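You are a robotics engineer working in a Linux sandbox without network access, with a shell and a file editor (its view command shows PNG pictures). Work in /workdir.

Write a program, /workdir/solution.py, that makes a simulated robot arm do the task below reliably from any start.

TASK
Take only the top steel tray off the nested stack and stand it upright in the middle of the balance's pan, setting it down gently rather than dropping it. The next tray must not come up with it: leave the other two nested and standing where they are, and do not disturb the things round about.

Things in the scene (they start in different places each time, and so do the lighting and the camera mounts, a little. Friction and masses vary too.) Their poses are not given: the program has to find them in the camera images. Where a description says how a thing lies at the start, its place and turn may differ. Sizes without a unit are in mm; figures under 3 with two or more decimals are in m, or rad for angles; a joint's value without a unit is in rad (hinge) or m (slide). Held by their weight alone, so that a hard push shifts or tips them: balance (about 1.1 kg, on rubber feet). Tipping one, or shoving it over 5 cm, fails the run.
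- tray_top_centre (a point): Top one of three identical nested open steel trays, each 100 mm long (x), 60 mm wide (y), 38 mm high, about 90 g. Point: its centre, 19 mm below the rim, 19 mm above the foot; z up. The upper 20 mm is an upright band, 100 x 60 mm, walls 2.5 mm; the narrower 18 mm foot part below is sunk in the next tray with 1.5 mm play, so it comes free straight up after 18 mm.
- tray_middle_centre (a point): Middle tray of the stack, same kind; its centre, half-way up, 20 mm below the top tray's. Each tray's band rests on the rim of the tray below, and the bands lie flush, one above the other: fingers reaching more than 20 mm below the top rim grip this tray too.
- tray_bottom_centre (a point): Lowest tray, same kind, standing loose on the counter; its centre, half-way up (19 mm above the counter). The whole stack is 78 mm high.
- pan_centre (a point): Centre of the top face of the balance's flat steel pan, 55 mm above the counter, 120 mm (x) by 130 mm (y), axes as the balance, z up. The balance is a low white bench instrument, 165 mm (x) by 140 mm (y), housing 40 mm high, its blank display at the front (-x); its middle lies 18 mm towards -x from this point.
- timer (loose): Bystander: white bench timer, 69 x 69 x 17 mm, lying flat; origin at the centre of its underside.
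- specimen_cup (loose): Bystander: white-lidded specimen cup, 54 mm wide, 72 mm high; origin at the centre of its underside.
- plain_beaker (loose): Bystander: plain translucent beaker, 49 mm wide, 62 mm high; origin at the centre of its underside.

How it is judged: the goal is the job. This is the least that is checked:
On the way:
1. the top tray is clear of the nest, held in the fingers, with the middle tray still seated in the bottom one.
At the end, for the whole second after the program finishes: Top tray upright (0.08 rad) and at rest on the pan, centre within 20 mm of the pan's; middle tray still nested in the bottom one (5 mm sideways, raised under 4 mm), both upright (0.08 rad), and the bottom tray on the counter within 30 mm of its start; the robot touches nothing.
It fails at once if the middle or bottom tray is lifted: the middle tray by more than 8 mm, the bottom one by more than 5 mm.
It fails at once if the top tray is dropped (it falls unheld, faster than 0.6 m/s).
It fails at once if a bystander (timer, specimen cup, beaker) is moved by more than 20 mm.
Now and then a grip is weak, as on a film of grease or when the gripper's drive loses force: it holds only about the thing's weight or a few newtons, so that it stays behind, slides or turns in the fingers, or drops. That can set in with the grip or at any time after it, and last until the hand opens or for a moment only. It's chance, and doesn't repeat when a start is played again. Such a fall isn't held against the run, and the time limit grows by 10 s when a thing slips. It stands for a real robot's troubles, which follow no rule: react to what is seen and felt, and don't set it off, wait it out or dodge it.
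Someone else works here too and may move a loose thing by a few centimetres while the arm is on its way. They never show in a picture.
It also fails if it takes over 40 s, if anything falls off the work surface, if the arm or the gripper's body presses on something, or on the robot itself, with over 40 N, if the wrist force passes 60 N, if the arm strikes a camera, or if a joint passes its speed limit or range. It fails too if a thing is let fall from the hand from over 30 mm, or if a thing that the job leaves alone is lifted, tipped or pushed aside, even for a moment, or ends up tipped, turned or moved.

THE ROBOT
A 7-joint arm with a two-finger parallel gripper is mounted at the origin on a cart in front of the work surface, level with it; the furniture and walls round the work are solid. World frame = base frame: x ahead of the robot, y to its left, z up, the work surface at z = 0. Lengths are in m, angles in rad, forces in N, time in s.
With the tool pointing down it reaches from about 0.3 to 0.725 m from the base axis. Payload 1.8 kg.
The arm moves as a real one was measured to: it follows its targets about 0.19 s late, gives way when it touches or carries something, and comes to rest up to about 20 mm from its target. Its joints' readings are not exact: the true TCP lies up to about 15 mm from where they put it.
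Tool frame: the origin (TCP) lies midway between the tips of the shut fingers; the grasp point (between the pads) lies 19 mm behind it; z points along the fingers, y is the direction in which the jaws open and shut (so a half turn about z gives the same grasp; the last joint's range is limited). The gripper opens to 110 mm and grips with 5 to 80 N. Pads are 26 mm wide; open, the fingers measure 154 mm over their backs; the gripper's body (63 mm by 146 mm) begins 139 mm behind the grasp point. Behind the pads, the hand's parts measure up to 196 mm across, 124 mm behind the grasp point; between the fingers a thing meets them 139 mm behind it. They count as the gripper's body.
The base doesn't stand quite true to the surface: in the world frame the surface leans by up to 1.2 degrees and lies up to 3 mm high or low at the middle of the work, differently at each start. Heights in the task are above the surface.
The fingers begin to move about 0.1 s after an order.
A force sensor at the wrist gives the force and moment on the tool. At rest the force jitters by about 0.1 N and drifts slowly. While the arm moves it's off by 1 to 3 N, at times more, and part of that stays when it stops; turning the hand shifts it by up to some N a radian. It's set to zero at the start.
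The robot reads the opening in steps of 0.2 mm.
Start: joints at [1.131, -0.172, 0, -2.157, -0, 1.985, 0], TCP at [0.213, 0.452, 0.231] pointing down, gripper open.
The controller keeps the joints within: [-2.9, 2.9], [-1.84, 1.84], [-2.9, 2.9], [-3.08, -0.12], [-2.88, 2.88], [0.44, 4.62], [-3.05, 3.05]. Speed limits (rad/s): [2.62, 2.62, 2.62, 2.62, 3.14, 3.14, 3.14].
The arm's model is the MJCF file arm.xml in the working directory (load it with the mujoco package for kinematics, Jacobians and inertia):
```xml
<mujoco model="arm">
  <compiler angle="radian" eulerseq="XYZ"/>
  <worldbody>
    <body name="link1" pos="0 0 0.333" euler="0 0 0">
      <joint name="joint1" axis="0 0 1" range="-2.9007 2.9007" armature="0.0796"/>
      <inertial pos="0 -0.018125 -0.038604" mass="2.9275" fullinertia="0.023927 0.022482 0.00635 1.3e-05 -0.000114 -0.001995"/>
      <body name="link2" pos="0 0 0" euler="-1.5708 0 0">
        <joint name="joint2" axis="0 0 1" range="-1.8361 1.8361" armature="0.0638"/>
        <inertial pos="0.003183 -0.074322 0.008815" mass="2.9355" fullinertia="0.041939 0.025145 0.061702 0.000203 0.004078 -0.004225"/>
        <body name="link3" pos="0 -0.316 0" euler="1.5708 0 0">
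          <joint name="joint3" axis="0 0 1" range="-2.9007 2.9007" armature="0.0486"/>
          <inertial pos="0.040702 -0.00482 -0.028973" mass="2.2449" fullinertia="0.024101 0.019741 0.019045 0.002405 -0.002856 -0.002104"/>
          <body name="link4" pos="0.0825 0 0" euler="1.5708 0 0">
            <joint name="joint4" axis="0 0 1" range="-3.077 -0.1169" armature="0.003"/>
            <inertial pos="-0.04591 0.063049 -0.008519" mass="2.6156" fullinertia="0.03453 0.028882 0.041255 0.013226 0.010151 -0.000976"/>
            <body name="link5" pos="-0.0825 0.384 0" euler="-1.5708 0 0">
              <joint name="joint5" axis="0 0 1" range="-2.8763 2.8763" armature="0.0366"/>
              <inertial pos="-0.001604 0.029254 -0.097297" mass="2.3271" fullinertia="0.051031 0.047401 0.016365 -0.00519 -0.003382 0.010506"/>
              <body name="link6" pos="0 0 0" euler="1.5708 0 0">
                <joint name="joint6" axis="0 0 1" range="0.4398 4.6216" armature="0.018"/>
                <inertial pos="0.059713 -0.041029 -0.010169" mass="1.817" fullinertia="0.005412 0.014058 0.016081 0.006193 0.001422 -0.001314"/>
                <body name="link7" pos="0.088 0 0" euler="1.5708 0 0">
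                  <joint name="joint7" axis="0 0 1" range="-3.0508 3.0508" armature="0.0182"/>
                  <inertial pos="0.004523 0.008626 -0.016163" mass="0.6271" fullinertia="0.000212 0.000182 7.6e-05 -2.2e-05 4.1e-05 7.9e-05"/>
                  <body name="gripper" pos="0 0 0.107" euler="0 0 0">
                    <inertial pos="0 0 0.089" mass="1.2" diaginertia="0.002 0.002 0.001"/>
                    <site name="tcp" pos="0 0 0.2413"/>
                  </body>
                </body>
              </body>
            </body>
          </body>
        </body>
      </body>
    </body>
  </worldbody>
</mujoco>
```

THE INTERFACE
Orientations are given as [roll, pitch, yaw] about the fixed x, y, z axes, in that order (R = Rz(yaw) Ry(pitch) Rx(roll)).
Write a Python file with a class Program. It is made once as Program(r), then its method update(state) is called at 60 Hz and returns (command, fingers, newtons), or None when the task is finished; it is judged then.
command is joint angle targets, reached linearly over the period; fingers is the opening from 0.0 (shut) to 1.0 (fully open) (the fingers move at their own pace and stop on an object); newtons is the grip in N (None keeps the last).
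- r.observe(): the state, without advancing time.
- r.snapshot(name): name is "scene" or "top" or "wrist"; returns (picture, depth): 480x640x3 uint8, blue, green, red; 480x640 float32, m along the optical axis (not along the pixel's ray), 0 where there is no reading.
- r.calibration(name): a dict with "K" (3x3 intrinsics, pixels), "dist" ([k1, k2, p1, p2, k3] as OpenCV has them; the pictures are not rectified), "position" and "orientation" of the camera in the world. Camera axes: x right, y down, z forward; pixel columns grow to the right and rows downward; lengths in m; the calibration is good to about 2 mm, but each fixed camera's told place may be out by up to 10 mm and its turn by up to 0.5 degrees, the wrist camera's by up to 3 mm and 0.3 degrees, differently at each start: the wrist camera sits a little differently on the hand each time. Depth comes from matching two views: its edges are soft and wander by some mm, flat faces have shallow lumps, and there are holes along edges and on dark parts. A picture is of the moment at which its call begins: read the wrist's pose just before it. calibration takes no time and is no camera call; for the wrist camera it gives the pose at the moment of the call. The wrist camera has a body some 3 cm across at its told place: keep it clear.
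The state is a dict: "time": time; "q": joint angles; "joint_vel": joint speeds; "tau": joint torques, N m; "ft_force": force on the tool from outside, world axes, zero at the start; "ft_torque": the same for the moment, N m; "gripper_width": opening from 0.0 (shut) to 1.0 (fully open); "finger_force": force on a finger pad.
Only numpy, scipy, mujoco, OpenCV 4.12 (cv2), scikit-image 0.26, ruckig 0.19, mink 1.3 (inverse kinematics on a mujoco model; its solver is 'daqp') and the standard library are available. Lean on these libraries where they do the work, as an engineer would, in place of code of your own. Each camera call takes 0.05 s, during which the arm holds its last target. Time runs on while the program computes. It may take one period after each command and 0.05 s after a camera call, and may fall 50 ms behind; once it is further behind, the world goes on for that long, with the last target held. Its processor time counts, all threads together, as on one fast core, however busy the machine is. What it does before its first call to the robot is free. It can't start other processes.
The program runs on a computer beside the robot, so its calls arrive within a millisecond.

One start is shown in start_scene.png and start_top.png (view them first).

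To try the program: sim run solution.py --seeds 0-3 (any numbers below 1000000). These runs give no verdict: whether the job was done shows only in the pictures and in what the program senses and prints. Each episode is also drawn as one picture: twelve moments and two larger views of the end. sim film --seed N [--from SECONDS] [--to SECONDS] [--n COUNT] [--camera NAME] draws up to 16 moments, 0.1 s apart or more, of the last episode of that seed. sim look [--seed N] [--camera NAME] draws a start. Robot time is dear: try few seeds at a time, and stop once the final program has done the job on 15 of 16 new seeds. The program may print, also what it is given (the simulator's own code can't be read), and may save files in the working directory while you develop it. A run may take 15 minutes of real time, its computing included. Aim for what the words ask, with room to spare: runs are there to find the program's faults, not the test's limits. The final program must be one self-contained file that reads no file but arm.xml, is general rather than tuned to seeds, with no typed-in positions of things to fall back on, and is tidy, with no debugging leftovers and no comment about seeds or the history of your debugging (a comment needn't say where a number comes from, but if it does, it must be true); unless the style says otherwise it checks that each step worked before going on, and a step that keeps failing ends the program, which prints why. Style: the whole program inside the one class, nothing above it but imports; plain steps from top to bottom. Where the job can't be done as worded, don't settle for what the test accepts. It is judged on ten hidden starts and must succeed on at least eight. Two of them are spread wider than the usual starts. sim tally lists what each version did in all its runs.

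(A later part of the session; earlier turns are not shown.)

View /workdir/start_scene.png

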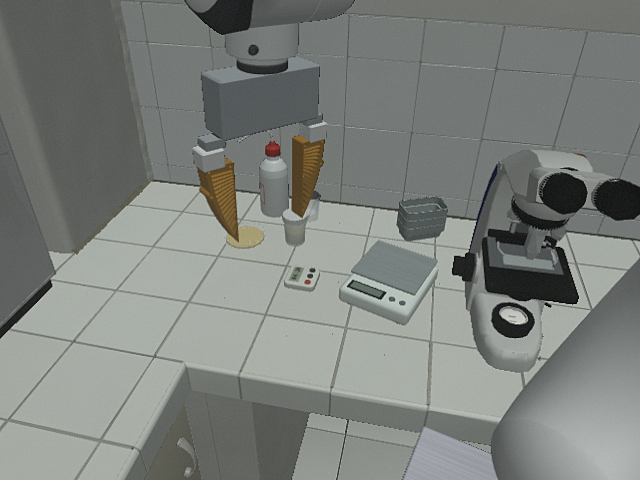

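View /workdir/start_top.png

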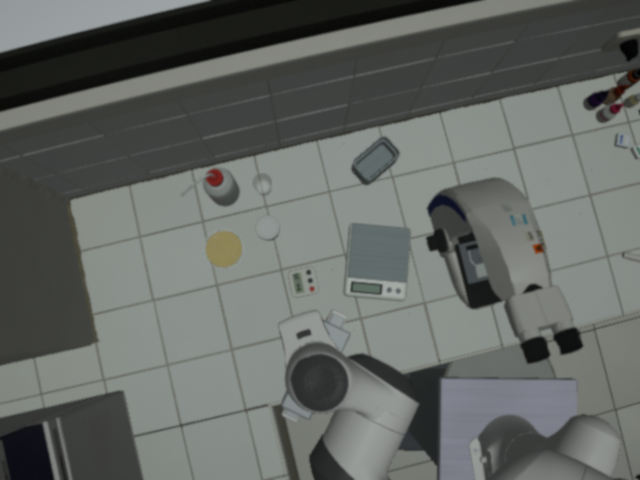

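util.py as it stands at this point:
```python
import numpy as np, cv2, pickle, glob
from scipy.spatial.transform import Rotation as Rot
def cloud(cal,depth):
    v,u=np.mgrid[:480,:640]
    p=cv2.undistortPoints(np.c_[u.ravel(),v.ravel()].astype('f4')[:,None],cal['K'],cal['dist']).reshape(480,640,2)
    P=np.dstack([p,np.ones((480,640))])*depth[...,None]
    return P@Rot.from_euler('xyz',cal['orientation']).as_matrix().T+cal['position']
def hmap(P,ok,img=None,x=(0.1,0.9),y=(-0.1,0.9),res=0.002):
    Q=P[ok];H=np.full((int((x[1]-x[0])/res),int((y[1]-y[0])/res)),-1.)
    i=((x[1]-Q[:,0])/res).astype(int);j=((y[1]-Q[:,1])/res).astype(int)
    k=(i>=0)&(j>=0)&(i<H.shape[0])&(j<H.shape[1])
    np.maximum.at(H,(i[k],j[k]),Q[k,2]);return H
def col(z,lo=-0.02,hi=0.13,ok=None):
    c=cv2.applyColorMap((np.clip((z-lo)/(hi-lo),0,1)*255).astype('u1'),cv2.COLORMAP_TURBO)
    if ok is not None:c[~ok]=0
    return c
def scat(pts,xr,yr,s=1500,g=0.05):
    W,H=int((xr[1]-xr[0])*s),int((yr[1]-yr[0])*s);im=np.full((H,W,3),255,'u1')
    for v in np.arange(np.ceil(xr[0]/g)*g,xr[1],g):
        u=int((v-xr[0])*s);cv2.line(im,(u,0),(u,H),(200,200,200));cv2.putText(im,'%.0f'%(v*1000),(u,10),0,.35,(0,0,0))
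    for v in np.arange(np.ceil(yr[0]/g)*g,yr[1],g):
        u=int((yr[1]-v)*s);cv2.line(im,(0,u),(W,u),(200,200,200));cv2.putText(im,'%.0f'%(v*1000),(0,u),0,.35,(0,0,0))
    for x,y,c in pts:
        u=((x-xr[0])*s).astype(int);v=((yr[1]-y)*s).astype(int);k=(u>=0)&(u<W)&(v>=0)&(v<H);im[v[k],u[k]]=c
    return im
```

```bash
cd /workdir; cat > solution.py <<'E'
from collections import deque

import cv2
import mink
import mujoco
import numpy as np
import ruckig
from scipy.optimize import least_squares
from scipy.spatial import cKDTree
from scipy.spatial.transform import Rotation


class Program:
    """Takes the top tray off the nested stack and stands it on the balance's pan.

    A pose is [x, y, z, roll, pitch, yaw]. Steps that take time are generators
    which yield one joint command per period.
    """

    DT = 1 / 60
    TRIES = 4

    # The things.
    TRAY = np.array([0.100, 0.060, 0.038])
    TRAY_CORNER = 0.012
    # Section of the tray from rim to floor: (distance outside the outline, height over the centre).
    TRAY_SECTION = np.array([[-0.00125, 0.019], [-0.00125, 0.001], [-0.0065, 0.001],
                             [-0.009, -0.016], [-0.030, -0.016]])
    STACK_HEIGHT = 0.078
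    BAND = 0.020
    PAN = np.array([0.120, 0.130])
    PAN_HEIGHT = 0.055

    # The hand. The finger's front and shoulder are coordinates in the tool frame.
    STROKE = 0.110
    FINGER_FRONT = 0.0125
    FINGER_SHOULDER = -0.123
    GRIP_DEPTH = 0.014
    GRIP_FORCE = 25.0

    # The arm's response, fitted to logged moves: a delayed spring and damper at each
    # joint and at the flange, and dry friction in the joints.
    DELAY = 5
    JOINT_SPRING = np.array([40.0, 30, 50, 25, 35, 25, 10])
    JOINT_DAMPER = np.array([4.0, 6, 5, 5, 3, 2, 1])
    FLANGE_SPRING = np.array([400.0, 400, 400, 15, 15, 15])
    FLANGE_DAMPER = np.array([37.0, 37, 37, 2, 2, 2])
    FRICTION = np.array([0.8, 1.05, 0.65, 0.65, 0.3, 0.6, 0.4])

    def __init__(self, r):
        self.robot = r
        self.model = mujoco.MjModel.from_xml_path("arm.xml")
        self.data = mujoco.MjData(self.model)
        self.configuration = mink.Configuration(self.model)
        self.tool_task = mink.FrameTask("tcp", "site", 1.0, 1.0)
        self.elbow_task = mink.PostureTask(self.model, [0, 0, 0.03, 0, 0, 0, 0])
        self.elbow_task.set_target(np.zeros(7))
        self.rays = {}
        self.camera_shift = np.zeros(3)
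        self.opening = self.STROKE
        self.steps = self.job()

    def update(self, state):
        self.state = state
        try:
            command = next(self.steps)
        except StopIteration:
            return None
        except RuntimeError as reason:
            print(f"Stopped at {state['time']:.1f} s: {reason}")
            return None
        return command, self.opening / self.STROKE, self.GRIP_FORCE

    # ------------------------------------------------------------------ the job

    def job(self):
        self.start_servo()
        self.calibrate_wrist_camera()
        tray, pan = yield from self.survey()

        for _ in range(self.TRIES):
            tray, grasp, width = yield from self.approach(tray)
            if (yield from self.grip(grasp, width)) and (yield from self.lift(tray, width)):
                pan = yield from self.carry(pan, width)
                yield from self.set_down(pan, width)
            yield from self.withdraw(width)
            tray = yield from self.find_tray_again()
            offset = np.linalg.norm(tray[:2] - pan[:2])
            on_pan = abs(tray[2] - self.TRAY[2] / 2 - pan[2]) < 0.008 and self.lean(tray) < 0.06
            if on_pan and offset < 0.012:
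                print(f"Done: the tray stands {offset * 1000:.0f} mm from the middle of the pan.")
                return
            print("The tray does not stand in the middle of the pan: taking it again.")
        raise RuntimeError(f"the tray is not on the pan after {self.TRIES} tries")

    def survey(self):
        """Swings the hand out of the top camera's view; finds the stack, the pan and the obstacles."""
        aside = self.pose.copy()
        aside[:3] = Rotation.from_euler("z", 0.3).apply(aside[:3])
        aside[5] += 0.3
        yield from self.move(aside, speed=0.35)
        yield from self.wait(0.15)
        for _ in range(self.TRIES):
            points, solid = self.look("top")
            ahead = (points[:, 0] > 0.15) & (np.hypot(points[:, 0], points[:, 1]) < 1.0)
            points, solid = points[ahead], solid[ahead]
            self.fit_counter(points)
            pan = self.find_pan(points, np.zeros(2), 0.85, cell=0.004)
            tray = None if pan is None else self.find_stack(points, pan)
            if tray is not None:
                self.stack = tray
                self.fixed = self.thin_out(points[solid & (self.height(points) > 0.1)])
                self.low = self.thin_out(points[solid & (abs(self.height(points) - 0.07) < 0.03)])
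                return tray, pan
            yield from self.wait(0.2)
        raise RuntimeError("the top camera does not show the stack and the balance")

    def approach(self, tray):
        """Brings the open fingers round the tray's band, looking afresh before every stage."""
        heights = (0.075, 0.026, 0.0)
        stage = 0
        grasp, width, route = self.plan_grasp(tray, heights[0])
        for _ in range(4 * self.TRIES):
            if stage == 0:
                yield from self.follow(route)
            else:
                self.opening = min(width + 0.022, self.STROKE)
                free = yield from self.move(self.backed_off(grasp, tray, heights[stage]),
                                            speed=0.12 if stage == 1 else 0.04, max_force=6.0)
                if not free:
                    print("The fingers met something on the way down: backing off.")
                    stage = 0
                    yield from self.move(self.raised(self.pose, 0.05), speed=0.1)
            yield from self.settle(0.004 if stage == 0 else 0.0008)

            seen = self.see_tray(tray)
            if seen is None:
                yield from self.withdraw(width)
                seen, stage = (yield from self.find_tray_again()), -1
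            moved = np.linalg.norm(seen[:2] - tray[:2])
            tray = seen
            if abs(self.height(tray[:3]) + self.TRAY[2] / 2 - self.STACK_HEIGHT) < 0.006:
                self.stack = tray

            if stage <= 0 or moved > 0.008:
                if stage == 2:
                    yield from self.move(self.raised(self.pose, 0.04), speed=0.1)
                grasp, width, route = self.plan_grasp(tray, heights[0])
                near = np.linalg.norm(route[-1][:3] - self.pose[:3]) < 0.03
                stage = 1 if near and abs(route[-1][3:] - self.pose[3:]).max() < 0.2 else 0
                continue
            grasp = self.aligned_grasp(tray, grasp)
            miss = self.rotation(grasp).T @ (self.tool_pose()[:3] - grasp[:3])
            if stage == 2 and np.all(abs(miss) < [0.004, 0.002, 0.002]):
                return tray, grasp, width
            stage = 2
        raise RuntimeError("the fingers cannot be brought round the tray")

    def grip(self, grasp, width):
        """Closes gently; true if the fingers stop at the tray's width."""
        for self.opening in np.linspace(self.opening, width - 0.004, 24):
            yield self.servo(correct=False)
        self.opening = 0.0
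        yield from self.wait(0.35, correct=False)
        gripped = abs(self.gap() - width) < 0.005
        if not gripped:
            print(f"The fingers stopped at {self.gap() * 1000:.0f} mm, not on the tray's sides.")
        return gripped

    def lift(self, tray, width):
        """Draws the tray straight out of the nest; true if it is seen in the fingers, clear of it."""
        start = self.pose.copy()
        expected = self.relative(tray, self.tool_pose())
        rise = max(0.030, self.STACK_HEIGHT + 0.015 + self.TRAY[2] / 2 - self.height(tray[:3]))
        yield from self.move(self.backed_off(start, tray, 0.004), speed=0.02)
        yield from self.wait(0.35)
        yield from self.move(self.backed_off(start, tray, 0.022), speed=0.03, held=width)
        if self.holding(width):
            yield from self.move(self.raised(self.pose, rise - 0.022), speed=0.12, held=width)
            yield from self.wait(0.15)
        if self.holding(width):
            self.in_hand = expected
            if self.see_held_tray(self.look("wrist")[0]):
                return True
            yield from self.move(start, speed=0.04, max_force=4.0)
        print("The tray did not come up with the fingers.")
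        return False

    def carry(self, pan, width):
        """Carries the tray until a fresh look shows the pan beneath it; returns the pan's pose."""
        for _ in range(self.TRIES):
            yield from self.follow(self.plan_carry(pan, width), held=width)
            yield from self.settle(0.003)
            if not self.holding(width):
                return pan
            points = self.look("wrist")[0]
            self.see_held_tray(points)
            self.fit_counter(points)
            seen = self.find_pan(points[self.height(points) < 0.07], pan[:2], 0.17, cell=0.002)
            if seen is None:
                continue
            pan = seen
            if np.linalg.norm(self.held_tray()[:2] - pan[:2]) < 0.025:
                return pan
        print("The pan is not seen beneath the tray: using its last known place.")
        return pan

    def set_down(self, pan, width):
        """Lowers the tray slowly until the wrist feels the pan."""
        if not self.holding(width):
            print("The tray slipped out of the fingers.")
            return
        place = self.placing_pose(pan, self.pose[5])
        yield from self.move(self.raised(place, 0.010), speed=0.1, held=width, max_force=6.0)
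        yield from self.settle(0.0015)
        touched = not (yield from self.move(self.raised(place, -0.008), speed=0.015,
                                            held=width, max_force=2.0))
        if not touched:
            print("The pan was not felt where it was seen.")

    def withdraw(self, width):
        """Opens the fingers and raises them clear of the things."""
        wide = min(width + 0.022, self.STROKE)
        for self.opening in np.linspace(min(self.gap(), wide), wide, 15):
            yield self.servo(correct=False)
        yield from self.wait(0.3, correct=False)
        yield from self.move(self.raised(self.pose, max(0.0, 0.15 - self.height(self.pose[:3]))), speed=0.2)

    def find_tray_again(self):
        """Looks for the top tray wherever it is now, from higher up each time it is not seen."""
        for _ in range(3):
            yield from self.settle(0.004)
            points = self.look("wrist")[0]
            self.fit_counter(points)
            tray = self.find_tray(points, self.pose[:2], 0.19, np.arange(0.0, 0.075, 0.008))
            if tray is not None:
                return tray
            yield from self.move(self.raised(self.pose, 0.05), speed=0.2)
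        raise RuntimeError("the top tray is not seen standing open side up")

    # ------------------------------------------------------------------ planning

    def plan_grasp(self, tray, hover):
        """Chooses the sides to grip and the hand's lean with the most room. Returns (grasp, width, route)."""
        low = self.low[np.linalg.norm(self.low[:, :2] - tray[:2], axis=1) < 0.2]
        outside = self.outline_distance(self.to_frame(low, tray)) > 0.014
        obstacles = cKDTree(np.vstack([self.fixed, low[outside]]))
        options = []
        for quarter in range(4):
            width = self.TRAY[1 - quarter % 2]
            opening = min(width + 0.022, self.STROKE)
            for lean in (0.0, -0.14, 0.14, -0.28, 0.28):
                grasp = self.grasp_pose(tray, quarter, lean)
                room = self.clearance(obstacles, [grasp], opening)
                cost = 0.008 * (quarter % 2) + 0.03 * abs(lean) + 0.002 * abs(grasp[5] - self.pose[5])
                options.append((cost, room, grasp, width, opening))
        best = None
        for cost, room, grasp, width, opening in sorted(options, key=lambda o: o[0] + self.risk(o[1])):
            if best is not None and cost + self.risk(room) >= best[0]:
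                break
            room = min(room, self.arm_clearance(obstacles, grasp))
            route, route_room = self.plan_route(obstacles, self.backed_off(grasp, tray, hover), opening)
            room = min(room, route_room + 0.01)
            if best is None or cost + self.risk(room) < best[0]:
                best = (cost + self.risk(room), room, grasp, width, route)
        if best[1] < 0.0:
            raise RuntimeError("there is no room for the hand at the tray")
        return best[2:]

    def plan_carry(self, pan, width):
        """Chooses the turn of the hand over the pan and the way there with the most room."""
        obstacles = cKDTree(self.fixed)
        best = None
        for turn in np.pi / 8 * np.array([0, -1, 1, -2, 2, -3, 3, -4, 4, -6, 6, -8, 8]):
            cost = 0.006 * abs(turn)
            if best is not None and cost >= best[0]:
                break
            place = self.placing_pose(pan, self.pose[5] + turn)
            above = self.raised(place, self.STACK_HEIGHT + 0.015 - self.PAN_HEIGHT)
            route, room = self.plan_route(obstacles, above, width)
            room = min(room + 0.01, self.clearance(obstacles, [place], min(width + 0.022, self.STROKE)),
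                       self.arm_clearance(obstacles, place))
            if best is None or cost + self.risk(room) < best[0]:
                best = (cost + self.risk(room), room, route)
        if best[1] < -0.005:
            raise RuntimeError("there is no room for the hand at the pan")
        return best[2]

    def plan_route(self, obstacles, goal, opening):
        """The straight way to the goal, or one round a corner if that has more room. Returns (route, room)."""
        middle = (self.pose + goal) / 2
        detours = [middle + [0.07 * np.cos(a), 0.07 * np.sin(a), 0, 0, 0, 0] for a in np.arange(6) * np.pi / 3]
        ends = self.clearance(obstacles, [self.pose, goal], opening)
        best = None
        for route in [[goal]] + [[via, goal] for via in detours]:
            poses = np.vstack([np.linspace(a, b, 10) for a, b in zip([self.pose] + route, route)])
            room = self.clearance(obstacles, poses, opening)
            if best is None or room > best[1] + 0.005:
                best = (route, room)
            if best[1] > min(ends - 0.005, 0.025):
                break
        return best

    @staticmethod
    def risk(room):
        return max(0.0, 0.035 - room) + 3 * max(0.0, 0.015 - room)

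    def clearance(self, obstacles, poses, opening):
        """Least distance from the hand, modelled as spheres, to the obstacles over the given poses."""
        fingers = [(0, side * (opening / 2 + min(0.043, 0.012 + 0.3 * back) - 0.013), -back, 0.013)
                   for side in (-1, 1) for back in np.linspace(0.013, 0.145, 8)]
        body = [(x, y, -back, 0.018) for x in (-0.017, 0.017) for y in np.linspace(-0.058, 0.058, 5)
                for back in (0.172, 0.195, 0.218)]
        wrist = [(0, 0, -back, 0.05) for back in (0.26, 0.30, 0.345, 0.39)] + [(0.04, 0.04, -0.275, 0.035)]
        spheres = np.array(fingers + body + wrist + [(*self.camera_place, 0.022)])
        centres = np.array([spheres[:, :3] @ self.rotation(pose).T + pose[:3] for pose in poses])
        return min(0.04, (obstacles.query(centres, distance_upper_bound=0.09)[0] - spheres[:, 3]).min())

    def arm_clearance(self, obstacles, pose):
        """Least distance from the forearm to the obstacles; negative too if the pose is out of reach."""
        q = self.q.copy()
        for between in np.linspace(self.pose, pose, 5)[1:]:
            q = self.solve(between, q)
        q = self.solve(pose, q)
        limits = self.model.jnt_range
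        if (np.linalg.norm(self.forward(q)[:3] - pose[:3]) > 0.002 or q[3] > -0.55
                or np.any(q < limits[:, 0] + 0.1) or np.any(q > limits[:, 1] - 0.1)):
            return -1.0
        forearm = self.data.body("link5")
        centres = np.array([(0, 0, -back) for back in np.linspace(0, 0.3, 7)]
                           + [(0, 0.075, -back) for back in (0, 0.05, 0.1)])
        centres = centres @ forearm.xmat.reshape(3, 3).T + forearm.xpos
        return obstacles.query(centres, distance_upper_bound=0.1)[0].min() - 0.055

    def grasp_pose(self, tray, quarter, lean):
        """Fingertips part-way down the band; the hand leans only about the jaws' axis, so the pads lie flat."""
        depth = self.GRIP_DEPTH - 0.009 * abs(np.sin(lean))
        grasp = self.compose(tray, [0, 0, self.TRAY[2] / 2 - depth, np.pi, lean, quarter * np.pi / 2])
        grasp[3] %= 2 * np.pi
        bearing = np.arctan2(grasp[1], grasp[0])
        grasp[5] = bearing + self.wrap(grasp[5] - bearing)
        return grasp

    def aligned_grasp(self, tray, grasp):
        """The same grasp on a newer estimate of the tray's pose."""
        local = self.relative(grasp, tray)
        aligned = self.grasp_pose(tray, round(local[5] / (np.pi / 2)), 0.14 * round(local[4] / 0.14))
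        aligned[3:] = grasp[3:] + self.wrap(aligned[3:] - grasp[3:])
        return aligned

    def placing_pose(self, pan, yaw):
        """The tool's pose, at about the given yaw, that stands the held tray level in the middle of the pan."""
        tray_yaw = self.held_tray()[5] + yaw - self.tool_pose()[5]
        tray = self.level_pose(pan[:2], self.height(pan[:3]) + self.TRAY[2] / 2, tray_yaw)
        place = self.compose(tray, self.relative(np.zeros(6), self.in_hand))
        place[3] %= 2 * np.pi
        place[5] = yaw + self.wrap(place[5] - yaw)
        return place

    # ------------------------------------------------------------------ seeing

    def look(self, camera):
        """One depth picture as world points, and for each whether it lies away from a depth edge."""
        self.state = self.robot.observe()
        calibration = self.robot.calibration(camera)
        depth = self.robot.snapshot(camera)[1]
        if camera not in self.rays:
            pixels = np.mgrid[:480, :640][::-1].reshape(2, -1).T.astype(np.float32)
            flat = cv2.undistortPoints(pixels[:, None], calibration["K"], calibration["dist"])
            self.rays[camera] = np.dstack([flat.reshape(480, 640, 2), np.ones((480, 640), np.float32)])
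        valid = depth > 0
        step = cv2.morphologyEx(cv2.medianBlur(depth, 3), cv2.MORPH_GRADIENT, np.ones((3, 3)))
        points = (self.rays[camera][valid] * depth[valid, None]) @ Rotation.from_euler(
            "xyz", calibration["orientation"]).as_matrix().T + calibration["position"]
        if camera == "wrist":
            points += self.rotation(self.tool_pose()) @ self.camera_shift
        return points, step[valid] < 0.035 * depth[valid]

    def calibrate_wrist_camera(self):
        """Finds how the wrist camera sits on the hand from where it sees the open fingers."""
        points = self.look("wrist")[0]
        tool = self.tool_pose()
        self.camera_place = self.to_frame(self.robot.calibration("wrist")["position"], tool)
        x, y, z = self.to_frame(points, tool).T
        beyond = abs(y) - self.gap() / 2
        pad = (abs(x) < 0.006) & (abs(beyond) < 0.006) & (abs(z + 0.04) < 0.025)
        front = (abs(x - self.FINGER_FRONT) < 0.006) & (abs(beyond - 0.015) < 0.008) & (abs(z + 0.08) < 0.03)
        shoulder = (abs(x) < 0.007) & (abs(beyond - 0.006) < 0.002) & (abs(z - self.FINGER_SHOULDER) < 0.006)
        if min(part.sum() for part in (pad & (y < 0), pad & (y > 0), front, shoulder)) < 30:
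            print("The fingers are not seen well: the wrist camera's told place is used.")
            return
        self.camera_shift = np.clip([self.FINGER_FRONT - np.median(x[front]),
                                     -(np.median(y[pad & (y < 0)]) + np.median(y[pad & (y > 0)])) / 2,
                                     self.FINGER_SHOULDER - np.median(z[shoulder])], -0.0035, 0.0035)

    def fit_counter(self, points):
        """Fits the plane z = a x + b y + c to the counter."""
        points = points[::23]
        points = points[(abs(points[:, 2]) < 0.035) & (points[:, 0] > 0.22)]
        if len(points) < 300:
            return
        terms = np.c_[points[:, :2], np.ones(len(points))]
        plane = np.array([0, 0, np.median(points[:, 2])])
        for band in (0.012, 0.008, 0.005, 0.003):
            near = abs(points[:, 2] - terms @ plane) < band
            plane = np.linalg.lstsq(terms[near], points[near, 2], rcond=None)[0]
        self.counter = plane

    def height(self, points):
        return points[..., 2] - points[..., :2] @ self.counter[:2] - self.counter[2]

    def height_map(self, points, centre, reach, cell):
        """Greatest height per cell round a place (NaN where nothing is seen), and the first cell's place."""
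        points = points[np.all(abs(points[:, :2] - centre) < reach, axis=1)]
        origin = np.maximum(centre - reach, points[:, :2].min(axis=0, initial=np.inf))
        index = np.rint((points[:, :2] - origin) / cell).astype(int)
        heights = np.full(index.max(axis=0, initial=0) + 1, np.nan, np.float32)
        np.fmax.at(heights, tuple(index.T), self.height(points).astype(np.float32))
        return heights, origin

    def match(self, origin, cell, parts):
        """Best place and turn of a shape made of rectangular parts (votes, outer size, inner size).

        Each vote is 1 where the height suits the part, -1 where it does not and 0 where it is unknown.
        Returns (score from -1 to 1, xy, yaw).
        """
        half = int(max(np.hypot(*outer) for _, outer, _ in parts) / 2 / cell) + 1
        grid = np.moveaxis(np.mgrid[-half:half + 1, -half:half + 1], 0, -1) * cell
        best = (-1.0, origin, 0.0)
        for yaw in np.arange(24) * np.pi / 24:
            local = 2 * abs(grid @ [[np.cos(yaw), -np.sin(yaw)], [np.sin(yaw), np.cos(yaw)]])
            score = 0
            for votes, outer, inner in parts:
                mask = (np.all(local <= outer, axis=-1) & ~np.all(local < inner, axis=-1)).astype(np.float32)
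                score = score + cv2.filter2D(votes, -1, mask / mask.sum(), borderType=cv2.BORDER_CONSTANT)
            peak = np.unravel_index(score.argmax(), score.shape)
            if score[peak] / len(parts) > best[0]:
                best = (score[peak] / len(parts), origin + cell * np.array(peak), yaw)
        return best

    @staticmethod
    def votes(heights, low, high):
        return (2.0 * ((heights > low) & (heights < high)) - 1).astype(np.float32) * ~np.isnan(heights)

    def find_pan(self, points, centre, reach, cell):
        """The pose of the pan's top face: a plateau of its size and height with lower ground all round."""
        heights, origin = self.height_map(points, centre, reach, cell)
        top = self.votes(heights, self.PAN_HEIGHT - 0.006, self.PAN_HEIGHT + 0.011)
        below = self.votes(heights, -1, self.PAN_HEIGHT - 0.006)
        score, xy, yaw = self.match(origin, cell, [(top, self.PAN, 0), (top, self.PAN, self.PAN - 0.02),
                                                   (below, self.PAN + 0.02, self.PAN)])
        if score < 0.25:
            return None
        pan = self.level_pose(xy, self.PAN_HEIGHT, yaw)
        local = self.to_frame(points[::3], pan)
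        pan[2] += np.median(local[np.all(abs(local) < [0.05, 0.05, 0.01], axis=1), 2])
        return pan

    def find_stack(self, points, pan):
        """The top tray's rough pose in the top camera, whose depth smears the rim and the hollow together."""
        points = points[(abs(self.to_frame(points, pan)[:, :2]).max(axis=1) > 0.07)]
        heights, origin = self.height_map(points, np.zeros(2), 0.85, 0.004)
        size = self.TRAY[:2]
        score, xy, yaw = self.match(origin, 0.004, [
            (self.votes(heights, 0.036, 0.062), size - 0.026, 0),
            (self.votes(heights, 0.045, 0.085), size, size - 0.016),
            (self.votes(heights, -1, 0.040), size + 0.034, size + 0.014)])
        return self.level_pose(xy, self.STACK_HEIGHT - self.TRAY[2] / 2, yaw) if score > 0.35 else None

    def find_tray(self, points, centre, reach, feet):
        """The top tray's pose in a wrist picture, trying the given heights of its foot."""
        cell, size = 0.003, self.TRAY[:2]
        points = points[np.all(abs(points[:, :2] - centre) < reach, axis=1) & (self.height(points) < 0.125)]
        if len(points) < 1000:
            return None
        heights, origin = self.height_map(points, centre, reach, cell)
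        crests = cv2.dilate(np.nan_to_num(heights, nan=-1), np.ones((3, 3)))
        crests[crests < -0.5] = np.nan
        matches = []
        for foot in feet:
            rim = foot + self.TRAY[2]
            score, xy, yaw = self.match(origin, cell, [
                (self.votes(heights, foot - 0.005, foot + 0.011), size - 0.028, 0),
                (self.votes(crests, rim - 0.011, rim + 0.008), size, size - 0.008)])
            matches.append((score, self.level_pose(xy, foot + self.TRAY[2] / 2, yaw)))
        for score, guess in sorted(matches, key=lambda m: -m[0])[:4]:
            tray = self.fit_tray(points, guess) if score > 0.1 else None
            if tray is None:
                continue
            if self.lean(tray) < 0.05:
                tray = self.level_pose(tray[:2], self.height(tray[:3]), tray[5])
                rim = self.height(tray[:3]) + self.TRAY[2] / 2
                if (abs(rim - self.STACK_HEIGHT + self.BAND) < 0.008
                        and np.linalg.norm(tray[:2] - self.stack[:2]) < 0.05):
                    continue  # This is the middle tray.
            return tray
        return None

    def see_tray(self, tray):
        """Looks for the tray near where it was last seen, and notes the low things round it."""
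        points, solid = self.look("wrist")
        keep = ~self.on_hand(points)
        points, solid = points[keep], solid[keep]
        self.fit_counter(points)
        self.low = self.thin_out(points[solid & (abs(self.height(points) - 0.07) < 0.03)])
        foot = self.height(tray[:3]) - self.TRAY[2] / 2
        return self.find_tray(points, tray[:2], 0.13, [foot])

    def see_held_tray(self, points):
        """Updates the tray's pose in the hand; false if it is not seen there."""
        seen = self.fit_tray(points[~self.on_hand(points)], self.held_tray())
        if seen is not None:
            self.in_hand = self.relative(seen, self.tool_pose())
        return seen is not None

    def on_hand(self, points):
        x, y, z = self.to_frame(points, self.tool_pose()).T
        return (z < -0.11) & (np.hypot(x, y) < 0.11) | (
            (z < 0.003) & (abs(x) < 0.018) & (abs(y) > self.gap() / 2 - 0.003) & (abs(y) < 0.11))

    def fit_tray(self, points, pose):
        """Fits the tray's surface to the points near a guessed pose; None if too little of it is there."""
        points = points[np.linalg.norm(points - pose[:3], axis=1) < 0.08]

        def distance(pose, points):
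            local = self.to_frame(points, pose)
            section = np.c_[self.outline_distance(local), local[:, 2]][:, None] - self.TRAY_SECTION[:-1]
            edges = np.diff(self.TRAY_SECTION, axis=0)
            along = np.clip((section * edges).sum(axis=2) / (edges ** 2).sum(axis=1), 0, 1)
            return np.linalg.norm(section - along[..., None] * edges, axis=2).min(axis=1)

        for band in (0.012, 0.004):
            near = points[distance(pose, points) < band]
            if len(near) < 600:
                return None
            pose = least_squares(distance, pose, args=(near[::len(near) // 1500 + 1],), loss="soft_l1",
                                 f_scale=band / 5, x_scale=[1, 1, 1, 30, 30, 30], ftol=1e-4, max_nfev=20).x
        local = self.to_frame(points, pose)
        fits = distance(pose, points) < 0.003
        rim = local[fits & (local[:, 2] > 0.011)]
        sectors = np.unique(np.floor(np.arctan2(rim[:, 1] / 0.6, rim[:, 0]) * 12 / np.pi))
        inside = self.outline_distance(local) < -0.014
        floor = inside & (abs(local[:, 2]) < 0.03)
        good = len(sectors) >= 14 and floor.sum() > 200 and fits[floor].mean() > 0.6
        return pose if good else None

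    def outline_distance(self, local):
        """Signed distance from the tray's rounded outline, in the tray's frame."""
        past = abs(local[:, :2]) - self.TRAY[:2] / 2 + self.TRAY_CORNER
        return np.hypot(*np.maximum(past, 0).T) + np.minimum(past.max(axis=1), 0) - self.TRAY_CORNER

    @staticmethod
    def thin_out(points):
        """One point per 8 mm cube, leaving out cubes with a single stray point."""
        cubes = np.floor(points / 0.008).astype(np.int64) @ [1, 1000, 1000000]
        _, first, count = np.unique(cubes, return_index=True, return_counts=True)
        return points[first[count > 1]]

    # ------------------------------------------------------------------ moving

    def start_servo(self):
        self.q = self.state["q"].copy()
        self.pose = self.tool_pose()
        self.pose[3] %= 2 * np.pi
        self.sent = deque([self.q] * (self.DELAY + 1), maxlen=self.DELAY + 1)
        self.friction_side = np.zeros(7)
        self.bias = np.zeros(7)

    def servo(self, correct=True):
        """The joint command that makes the soft arm follow self.pose, DELAY periods late.

        It adds the deflection taken up by damping, inertia, friction and the load. With correct=False
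        the remaining error is left alone, so that the arm gives way to what it touches.
        """
        error = self.sent[1] - self.state["q"] if correct else np.zeros(7)
        self.q = self.solve(self.pose, self.q)
        velocity = (self.q - self.sent[-1]) / self.DT
        acceleration = (self.q - 2 * self.sent[-1] + self.sent[-2]) / self.DT ** 2
        self.sent.append(self.q)

        self.data.qpos[:] = self.q
        mujoco.mj_forward(self.model, self.data)
        jacobian, inertial = np.zeros((6, 7)), np.zeros(7)
        mujoco.mj_jacBody(self.model, self.data, jacobian[:3], jacobian[3:], self.model.body("gripper").id)
        mujoco.mj_mulM(self.model, self.data, inertial, acceleration)
        spring = np.diag(self.JOINT_SPRING) + jacobian.T * self.FLANGE_SPRING @ jacobian
        damper = np.diag(self.JOINT_DAMPER) + jacobian.T * self.FLANGE_DAMPER @ jacobian

        wanted = velocity + 3.0 * (error - np.clip(error, -0.0003, 0.0003))
        self.friction_side = np.clip(self.friction_side + wanted * self.DT / 0.0005, -1, 1)
        self.bias = np.clip(self.bias + 3.0 * spring @ np.clip(error, -0.01, 0.01) * self.DT, -5, 5)
        torque = damper @ velocity + inertial + self.FRICTION * self.friction_side + self.bias
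        return np.clip(self.q + np.linalg.solve(spring, torque), *self.model.jnt_range.T)

    def move(self, goal, speed, held=None, max_force=None):
        """Moves in a straight line. Stops and returns False if the tray of width held is lost or the
        force on the tool changes by max_force."""
        limits = ruckig.InputParameter(6)
        limits.current_position, limits.target_position = list(self.pose), list(goal)
        limits.max_velocity = [speed] * 3 + [0.6, 0.6, 1.3]
        limits.max_acceleration = [0.7] * 3 + [2.0, 2.0, 3.0]
        limits.max_jerk = [4.0] * 3 + [15.0] * 3
        limits.synchronization = ruckig.Synchronization.Phase
        generator, output = ruckig.Ruckig(6, self.DT), ruckig.OutputParameter(6)
        force_before = self.state["ft_force"].copy()
        result, completed = ruckig.Result.Working, True
        while result == ruckig.Result.Working:
            push = np.linalg.norm(self.state["ft_force"] - force_before)
            if max_force is not None and push > max_force:
                self.stop_here()
                return False
            if completed and held is not None and not self.holding(held):
                limits.control_interface = ruckig.ControlInterface.Velocity
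                completed = False
            result = generator.update(limits, output)
            output.pass_to_input(limits)
            self.pose = np.array(output.new_position)
            yield self.servo()
        return completed

    def stop_here(self):
        """Makes the pose that the arm has reached its target."""
        here = self.tool_pose()
        here[3:] = self.pose[3:] + self.wrap(here[3:] - self.pose[3:])
        self.pose, self.q = here, self.solve(here, self.state["q"])
        self.sent.extend([self.q] * len(self.sent))

    def follow(self, route, held=None):
        for goal in route:
            if not (yield from self.move(goal, speed=0.3 if held is None else 0.2, held=held)):
                return

    def wait(self, seconds, correct=True):
        for _ in range(round(seconds / self.DT)):
            yield self.servo(correct)

    def settle(self, tolerance):
        """Waits, up to a second, until the tool is at rest within the tolerance of its target."""
        yield from self.wait(0.12)
        for _ in range(53):
            miss = np.linalg.norm(self.tool_pose()[:3] - self.pose[:3])
            if miss < tolerance and abs(self.state["joint_vel"]).max() < 0.015:
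                return
            yield self.servo()

    def gap(self):
        return self.state["gripper_width"] * self.STROKE

    def holding(self, width):
        return self.gap() > width - 0.012

    # ------------------------------------------------------------------ geometry

    def solve(self, pose, q):
        """Joint angles for a tool pose, starting from q."""
        self.configuration.update(q)
        self.tool_task.set_target(mink.SE3.from_rotation_and_translation(
            mink.SO3.from_matrix(self.rotation(pose)), pose[:3]))
        for _ in range(2):
            step = mink.solve_ik(self.configuration, [self.tool_task, self.elbow_task], 1.0, "daqp", 1e-5)
            self.configuration.integrate_inplace(step, 1.0)
        return self.configuration.q.copy()

    def forward(self, q):
        self.data.qpos[:] = q
        mujoco.mj_kinematics(self.model, self.data)
        tcp = self.data.site("tcp")
        return np.r_[tcp.xpos, Rotation.from_matrix(tcp.xmat.reshape(3, 3)).as_euler("xyz")]

    def tool_pose(self):
        return self.forward(self.state["q"])

    def held_tray(self):
        return self.compose(self.tool_pose(), self.in_hand)

    def level_pose(self, xy, height, yaw):
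        """A pose square to the counter at a height above it."""
        a, b, c = self.counter
        turn = Rotation.from_rotvec([b, -a, 0]) * Rotation.from_euler("z", yaw)
        return np.r_[xy, a * xy[0] + b * xy[1] + c + height, turn.as_euler("xyz")]

    def lean(self, pose):
        """The angle between a pose's z axis and the counter's normal."""
        return np.linalg.norm(np.cross(self.rotation(pose)[:, 2], [*-self.counter[:2], 1]))

    def backed_off(self, pose, tray, distance):
        return pose + np.r_[distance * self.rotation(tray)[:, 2], 0, 0, 0]

    @staticmethod
    def raised(pose, distance):
        return pose + [0, 0, distance, 0, 0, 0]

    @staticmethod
    def rotation(pose):
        return Rotation.from_euler("xyz", pose[3:]).as_matrix()

    def to_frame(self, points, pose):
        return (points - pose[:3]) @ self.rotation(pose)

    def compose(self, frame, local):
        turn = Rotation.from_matrix(self.rotation(frame) @ self.rotation(local))
        return np.r_[frame[:3] + self.rotation(frame) @ local[:3], turn.as_euler("xyz")]

    def relative(self, pose, frame):
        turn = Rotation.from_matrix(self.rotation(frame).T @ self.rotation(pose))
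        return np.r_[self.to_frame(pose[:3], frame), turn.as_euler("xyz")]

    @staticmethod
    def wrap(angle):
        return (angle + np.pi) % (2 * np.pi) - np.pi
E
cat > offsim.py <<'E'
import numpy as np, mujoco, sys
from solution import Program
np.set_printoptions(precision=1,suppress=True,linewidth=200)
def run(fs,seed,verbose=False):
    rng=np.random.default_rng(seed)
    m=mujoco.MjModel.from_xml_path('arm.xml');m.opt.timestep=1/1200;m.opt.gravity[:]=0
    fr=np.array([.95,1.25,.75,.8,.4,.75,.5])*fs*rng.uniform(.9,1.1,7);m.dof_frictionloss[:]=fr;m.dof_solimp[:,:2]=.9999;m.dof_solref[:,0]=.003
    d=mujoco.MjData(m);d.qpos[:]=[1.131,-.172,0,-2.157,0,1.985,0]
    P=Program(None);rec={}
    def job():
        P.start_servo()
        g=np.array([rng.uniform(.35,.62),rng.uniform(.27,.4),.14,np.pi,0,rng.uniform(-1,2)])
        for nm,gen in [('go',lambda:P.move(g,.3)),('s0',lambda:P.settle(.004)),('d1',lambda:P.move(P.raised(g,-.05)+[.008,-.006,0,0,0,.03],.12)),('s1',lambda:P.settle(.0008)),('d2',lambda:P.move(P.raised(P.pose,-.026)+[.001,.001,0,0,0,0],.04)),('s2',lambda:P.settle(.0008)),('w',lambda:P.wait(.7,False)),('l1',lambda:P.move(P.raised(P.pose,.004),.02)),('w2',lambda:P.wait(.35)),('l2',lambda:P.move(P.raised(P.pose,.018),.03)),('hold',lambda:P.wait(2))]:
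            for c in gen():
                e=(P.tool_pose()[:3]-P.forward(P.sent[0])[:3])*1e3;rec.setdefault(nm,[]).append(e);yield c
    P.steps=job();buf=[d.qpos.copy()]*92;prev=d.qpos.copy();J=np.zeros((6,7));b=m.body('gripper').id
    while True:
        o=P.update(dict(q=d.qpos.copy(),joint_vel=d.qvel.copy(),ft_force=np.zeros(3),time=d.time))
        if o is None:break
        for k in range(20):
            buf.append(prev+(o[0]-prev)*(k+1)/20);c=buf.pop(0)
            mujoco.mj_step1(m,d);mujoco.mj_jacBody(m,d,J[:3],J[3:],b)
            K=np.diag(P.JOINT_SPRING)+J.T*P.FLANGE_SPRING@J;D=np.diag(P.JOINT_DAMPER)+J.T*P.FLANGE_DAMPER@J
            d.qfrc_applied[:]=K@(c-d.qpos)-D@d.qvel+d.qfrc_bias+J[2]*-2.5;mujoco.mj_step2(m,d)
        prev=o[0]
    print(fs,' '.join('%s %.1fs %.1f/%.1f|'%(k,len(v)/60,np.hypot(*np.array(v)[:,:2].T).max(),abs(np.array(v)[:,2]).max()) for k,v in rec.items()))
for fs in (.75,1,1.3):
    for s in range(3): run(fs,s)
E
python3 offsim.py
cat > offsee.py <<'E'
from util import *
import time
from solution import Program
np.set_printoptions(precision=4,suppress=True,linewidth=200)
class R:
    def observe(s):return s.st
    def calibration(s,n):return s.d[n][0]
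    def snapshot(s,n):return s.d[n][1:]
class P(Program):
    def match(s,*a):
        r=super().match(*a);print('   match %.2f'%r[0],r[1],'%.2f'%r[2]);return r
r=R();p=P(r)
for f in sorted(glob.glob('data/cap*')):
    r.d=pickle.load(open(f,'rb'));p.state=r.st=r.d['state'];p.camera_shift=np.zeros(3);p.start_servo();p.calibrate_wrist_camera();print(p.camera_shift*1e3)
    t=time.process_time();g=p.survey();p.move=lambda *a,**k:iter(());p.wait=p.move
    try:next(g)
    except StopIteration as e:tray,pan=e.value;print(tray,pan,time.process_time()-t,len(p.fixed))
    p.fixed=p.fixed[np.hypot(*(p.fixed[:,:2]-[.18,.4]).T)>.19]
    t=time.process_time()
    try:print(p.plan_grasp(tray,.075),time.process_time()-t)
    except RuntimeError as e:print(e)
log,shots=pickle.load(open(sorted(glob.glob('data/exp*'))[-1],'rb'))
for k in (3,4,5,6,7):
    n,st,c,i,z=shots[k];r.st=st;r.d={'wrist':(c,i,z)};t=time.process_time()
    tr=p.see_tray(np.array([.41,.29,.06,0,0,0]));print(tr,time.process_time()-t);pts=p.look('wrist')[0]
    print('pan',p.find_pan(pts[p.height(pts)<.07],np.array([.6,.36]),.17,.002))
E
OMP_NUM_THREADS=1 OPENBLAS_NUM_THREADS=1 python3 offsee.py
```

```text
0.75 go 1.7s 3.0/3.7| s0 0.4s 2.5/1.5| d1 0.8s 2.1/2.9| s1 1.0s 1.8/2.8| d2 0.8s 1.4/1.1| s2 1.0s 1.4/1.7| w 0.7s 1.3/0.8| l1 0.3s 1.3/0.4| w2 0.3s 1.4/0.6| l2 0.8s 1.4/1.0| hold 2.0s 1.4/1.0|
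0.75 go 2.2s 2.0/3.7| s0 0.5s 1.1/0.5| d1 0.8s 1.6/2.7| s1 0.9s 1.6/2.7| d2 0.8s 1.2/0.7| s2 0.2s 1.1/0.6| w 0.7s 1.2/0.6| l1 0.3s 1.4/1.1| w2 0.3s 1.2/1.4| l2 0.8s 1.2/1.3| hold 2.0s 1.4/1.2|
0.75 go 1.1s 3.7/3.3| s0 0.9s 2.7/1.7| d1 0.8s 1.3/2.1| s1 1.0s 1.2/2.2| d2 0.8s 1.4/0.9| s2 1.0s 0.6/1.5| w 0.7s 1.6/0.8| l1 0.3s 1.6/0.7| w2 0.3s 0.8/1.5| l2 0.8s 0.4/1.9| hold 2.0s 1.1/1.6|
1 go 1.7s 4.8/2.9| s0 0.7s 4.0/1.6| d1 0.8s 3.5/2.6| s1 1.0s 1.2/2.5| d2 0.8s 1.7/1.0| s2 0.4s 0.3/1.0| w 0.7s 0.6/0.7| l1 0.3s 1.9/0.5| w2 0.3s 2.0/0.3| l2 0.8s 0.5/0.6| hold 2.0s 0.4/0.6|
1 go 2.2s 3.2/2.5| s0 0.1s 1.2/0.5| d1 0.8s 1.7/3.3| s1 1.0s 1.5/2.6| d2 0.8s 2.0/2.3| s2 0.7s 0.3/1.6| w 0.7s 0.8/0.7| l1 0.3s 1.2/0.4| w2 0.3s 1.0/0.3| l2 0.8s 0.1/0.5| hold 2.0s 0.4/0.7|
1 go 1.1s 4.0/3.1| s0 0.1s 2.6/0.2| d1 0.8s 2.0/2.2| s1 0.9s 1.4/2.2| d2 0.8s 2.1/1.4| s2 0.5s 0.3/1.1| w 0.7s 0.6/0.7| l1 0.3s 1.7/0.5| w2 0.3s 1.7/0.4| l2 0.8s 0.4/0.5| hold 2.0s 0.4/0.6|
1.3 go 1.7s 6.6/2.3| s0 0.7s 6.1/1.8| d1 0.8s 8.0/4.7| s1 1.0s 6.6/3.2| d2 0.8s 1.5/3.7| s2 0.9s 0.3/2.0| w 0.7s 1.1/0.7| l1 0.3s 2.5/0.4| w2 0.3s 2.6/0.2| l2 0.8s 2.6/1.1| hold 2.0s 0.6/0.9|
1.3 go 2.2s 4.6/1.5| s0 0.1s 1.5/0.7| d1 0.8s 3.0/4.5| s1 1.0s 2.0/2.9| d2 0.8s 3.3/4.7| s2 0.1s 0.4/0.8| w 0.7s 0.7/1.1| l1 0.3s 1.0/3.6| w2 0.3s 3.3/3.7| l2 0.8s 3.9/1.9| hold 2.0s 0.6/0.8|
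1.3 go 1.1s 5.3/3.0| s0 0.7s 3.0/1.7| d1 0.8s 3.5/3.3| s1 1.0s 1.9/2.6| d2 0.8s 3.1/3.5| s2 0.1s 0.1/0.6| w 0.7s 0.3/1.2| l1 0.3s 1.9/3.3| w2 0.3s 3.5/3.4| l2 0.8s 4.1/1.5| hold 2.0s 0.7/0.6|
[ 0.8635 -0.375   1.6335]
   match 0.78 [0.386  0.3174] 2.88
   match 0.96 [0.578  0.3134] 1.57
[ 0.578   0.3134  0.0605 -0.0172  0.0005  1.5708] [ 0.386   0.3174  0.055  -0.004   0.0168  2.8798] 1.2985589970000002 10890
(array([0.5779, 0.3134, 0.0655, 3.1244, 0.0005, 1.5708]), np.float64(0.06), [array([0.5766, 0.3134, 0.1405, 3.1244, 0.0005, 1.5708])]) 0.05145672199999973
[ 2.6413 -1.1322  1.1065]
   match 0.71 [0.614  0.3625] 0.13
   match 0.96 [0.422  0.2905] 1.05
[ 0.422   0.2905  0.0668  0.0073 -0.0097  1.0472] [ 0.614   0.3625  0.0637  0.0122 -0.0001  0.1309] 1.231011873 10961
(array([ 0.422 ,  0.2905,  0.0718,  3.1489, -0.0097,  1.0472]), np.float64(0.06), [array([ 0.4221,  0.2896,  0.1468,  3.1489, -0.0097,  1.0472])]) 0.06119372799999967
[ 2.7889  1.4595 -0.1218]
   match 0.82 [0.446  0.3594] 3.01
   match 0.93 [0.65   0.2714] 0.65
[0.65   0.2714 0.0495 0.0151 0.0109 0.6546] [ 0.446   0.3594  0.0508 -0.003  -0.0184  3.0107] 1.0873920029999997 9877
(array([ 0.6501,  0.2714,  0.0557,  3.1568, -0.1291,  0.6525]), np.float64(0.06), [array([ 0.6515,  0.271 ,  0.1307,  3.1568, -0.1291,  0.6525])]) 0.043876012999999325
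[ 3.2165 -0.7707  0.0292]
   match 0.69 [0.61   0.2922] 2.75
   match 0.86 [0.398  0.3722] 0.26
[ 0.398   0.3722  0.0616  0.0145 -0.0103  0.2617] [ 0.61    0.2922  0.0575 -0.0177 -0.0006  2.7489] 1.1365032719999997 10567
(array([ 0.398 ,  0.3721,  0.0666,  3.1561, -0.0103,  0.2617]), np.float64(0.06), [array([ 0.3975,  0.3709,  0.1416,  3.1561, -0.0103,  0.2617])]) 0.04771738399999936
[-0.9363 -1.1354 -1.1553]
   match 0.64 [0.346  0.3854] 2.75
   match 0.91 [0.542  0.3494] 0.92
[ 0.542   0.3494  0.0531  0.0097 -0.0141  0.9162] [ 0.346   0.3854  0.0499 -0.0162 -0.0057  2.7489] 1.1561399089999993 11093
(array([ 0.542 ,  0.3494,  0.0581,  3.1513, -0.0141,  0.9162]), np.float64(0.06), [array([ 0.5419,  0.3481,  0.1331,  3.1513, -0.0141,  0.9162])]) 0.04655971499999989
[ 0.3927 -0.2734 -1.9711]
   match 0.79 [0.458  0.4871] 2.88
   match 0.93 [0.354  0.3031] 2.62
[ 0.354   0.3031  0.0543  0.0091 -0.0119  2.6179] [ 0.458   0.4871  0.0491  0.0057 -0.0139  2.8798] 1.0978358299999993 10912
(array([ 0.3541,  0.3031,  0.0593,  3.1507, -0.0119,  2.6179]), np.float64(0.06), [array([ 0.3552,  0.3032,  0.1343,  3.1507, -0.0119,  2.6179])]) 0.052251839999998495
   match 0.66 [0.418  0.2803] 1.05
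[ 0.4235  0.281   0.064  -0.0123  0.0005  1.1073] 0.33379911199999945
   match 0.80 [0.622 0.346] 0.13
pan [ 0.622   0.346   0.0618 -0.0073 -0.01    0.1309]
   match 0.81 [0.418 0.28 ] 1.05
[ 0.4237  0.2821  0.0639 -0.0122  0.0004  1.1156] 0.3426498460000005
   match 0.78 [0.62  0.348] 0.13
pan [ 0.62    0.348   0.0617 -0.0071 -0.0099  0.1309]
   match 0.79 [0.418 0.28 ] 1.18
[ 0.4236  0.2829  0.0638 -0.0114 -0.      1.1162] 0.33914034699999895
   match 0.73 [0.62  0.348] 0.13
pan [ 0.62    0.348   0.0616 -0.0062 -0.0095  0.1309]
   match 0.82 [0.418 0.28 ] 1.18
[ 0.4237  0.2822  0.0639 -0.0116  0.0002  1.1149] 0.3367377840000003
   match 0.78 [0.62  0.348] 0.13
pan [ 0.62    0.348   0.0617 -0.0066 -0.0095  0.1309]
   match 0.74 [0.421 0.283] 1.18
[ 0.4224  0.2843  0.065  -0.0092 -0.0033  1.1093] 0.25891820999999915
   match 0.42 [0.62 0.35] 0.13
pan [ 0.62    0.35    0.063  -0.0023 -0.0095  0.1309]
```

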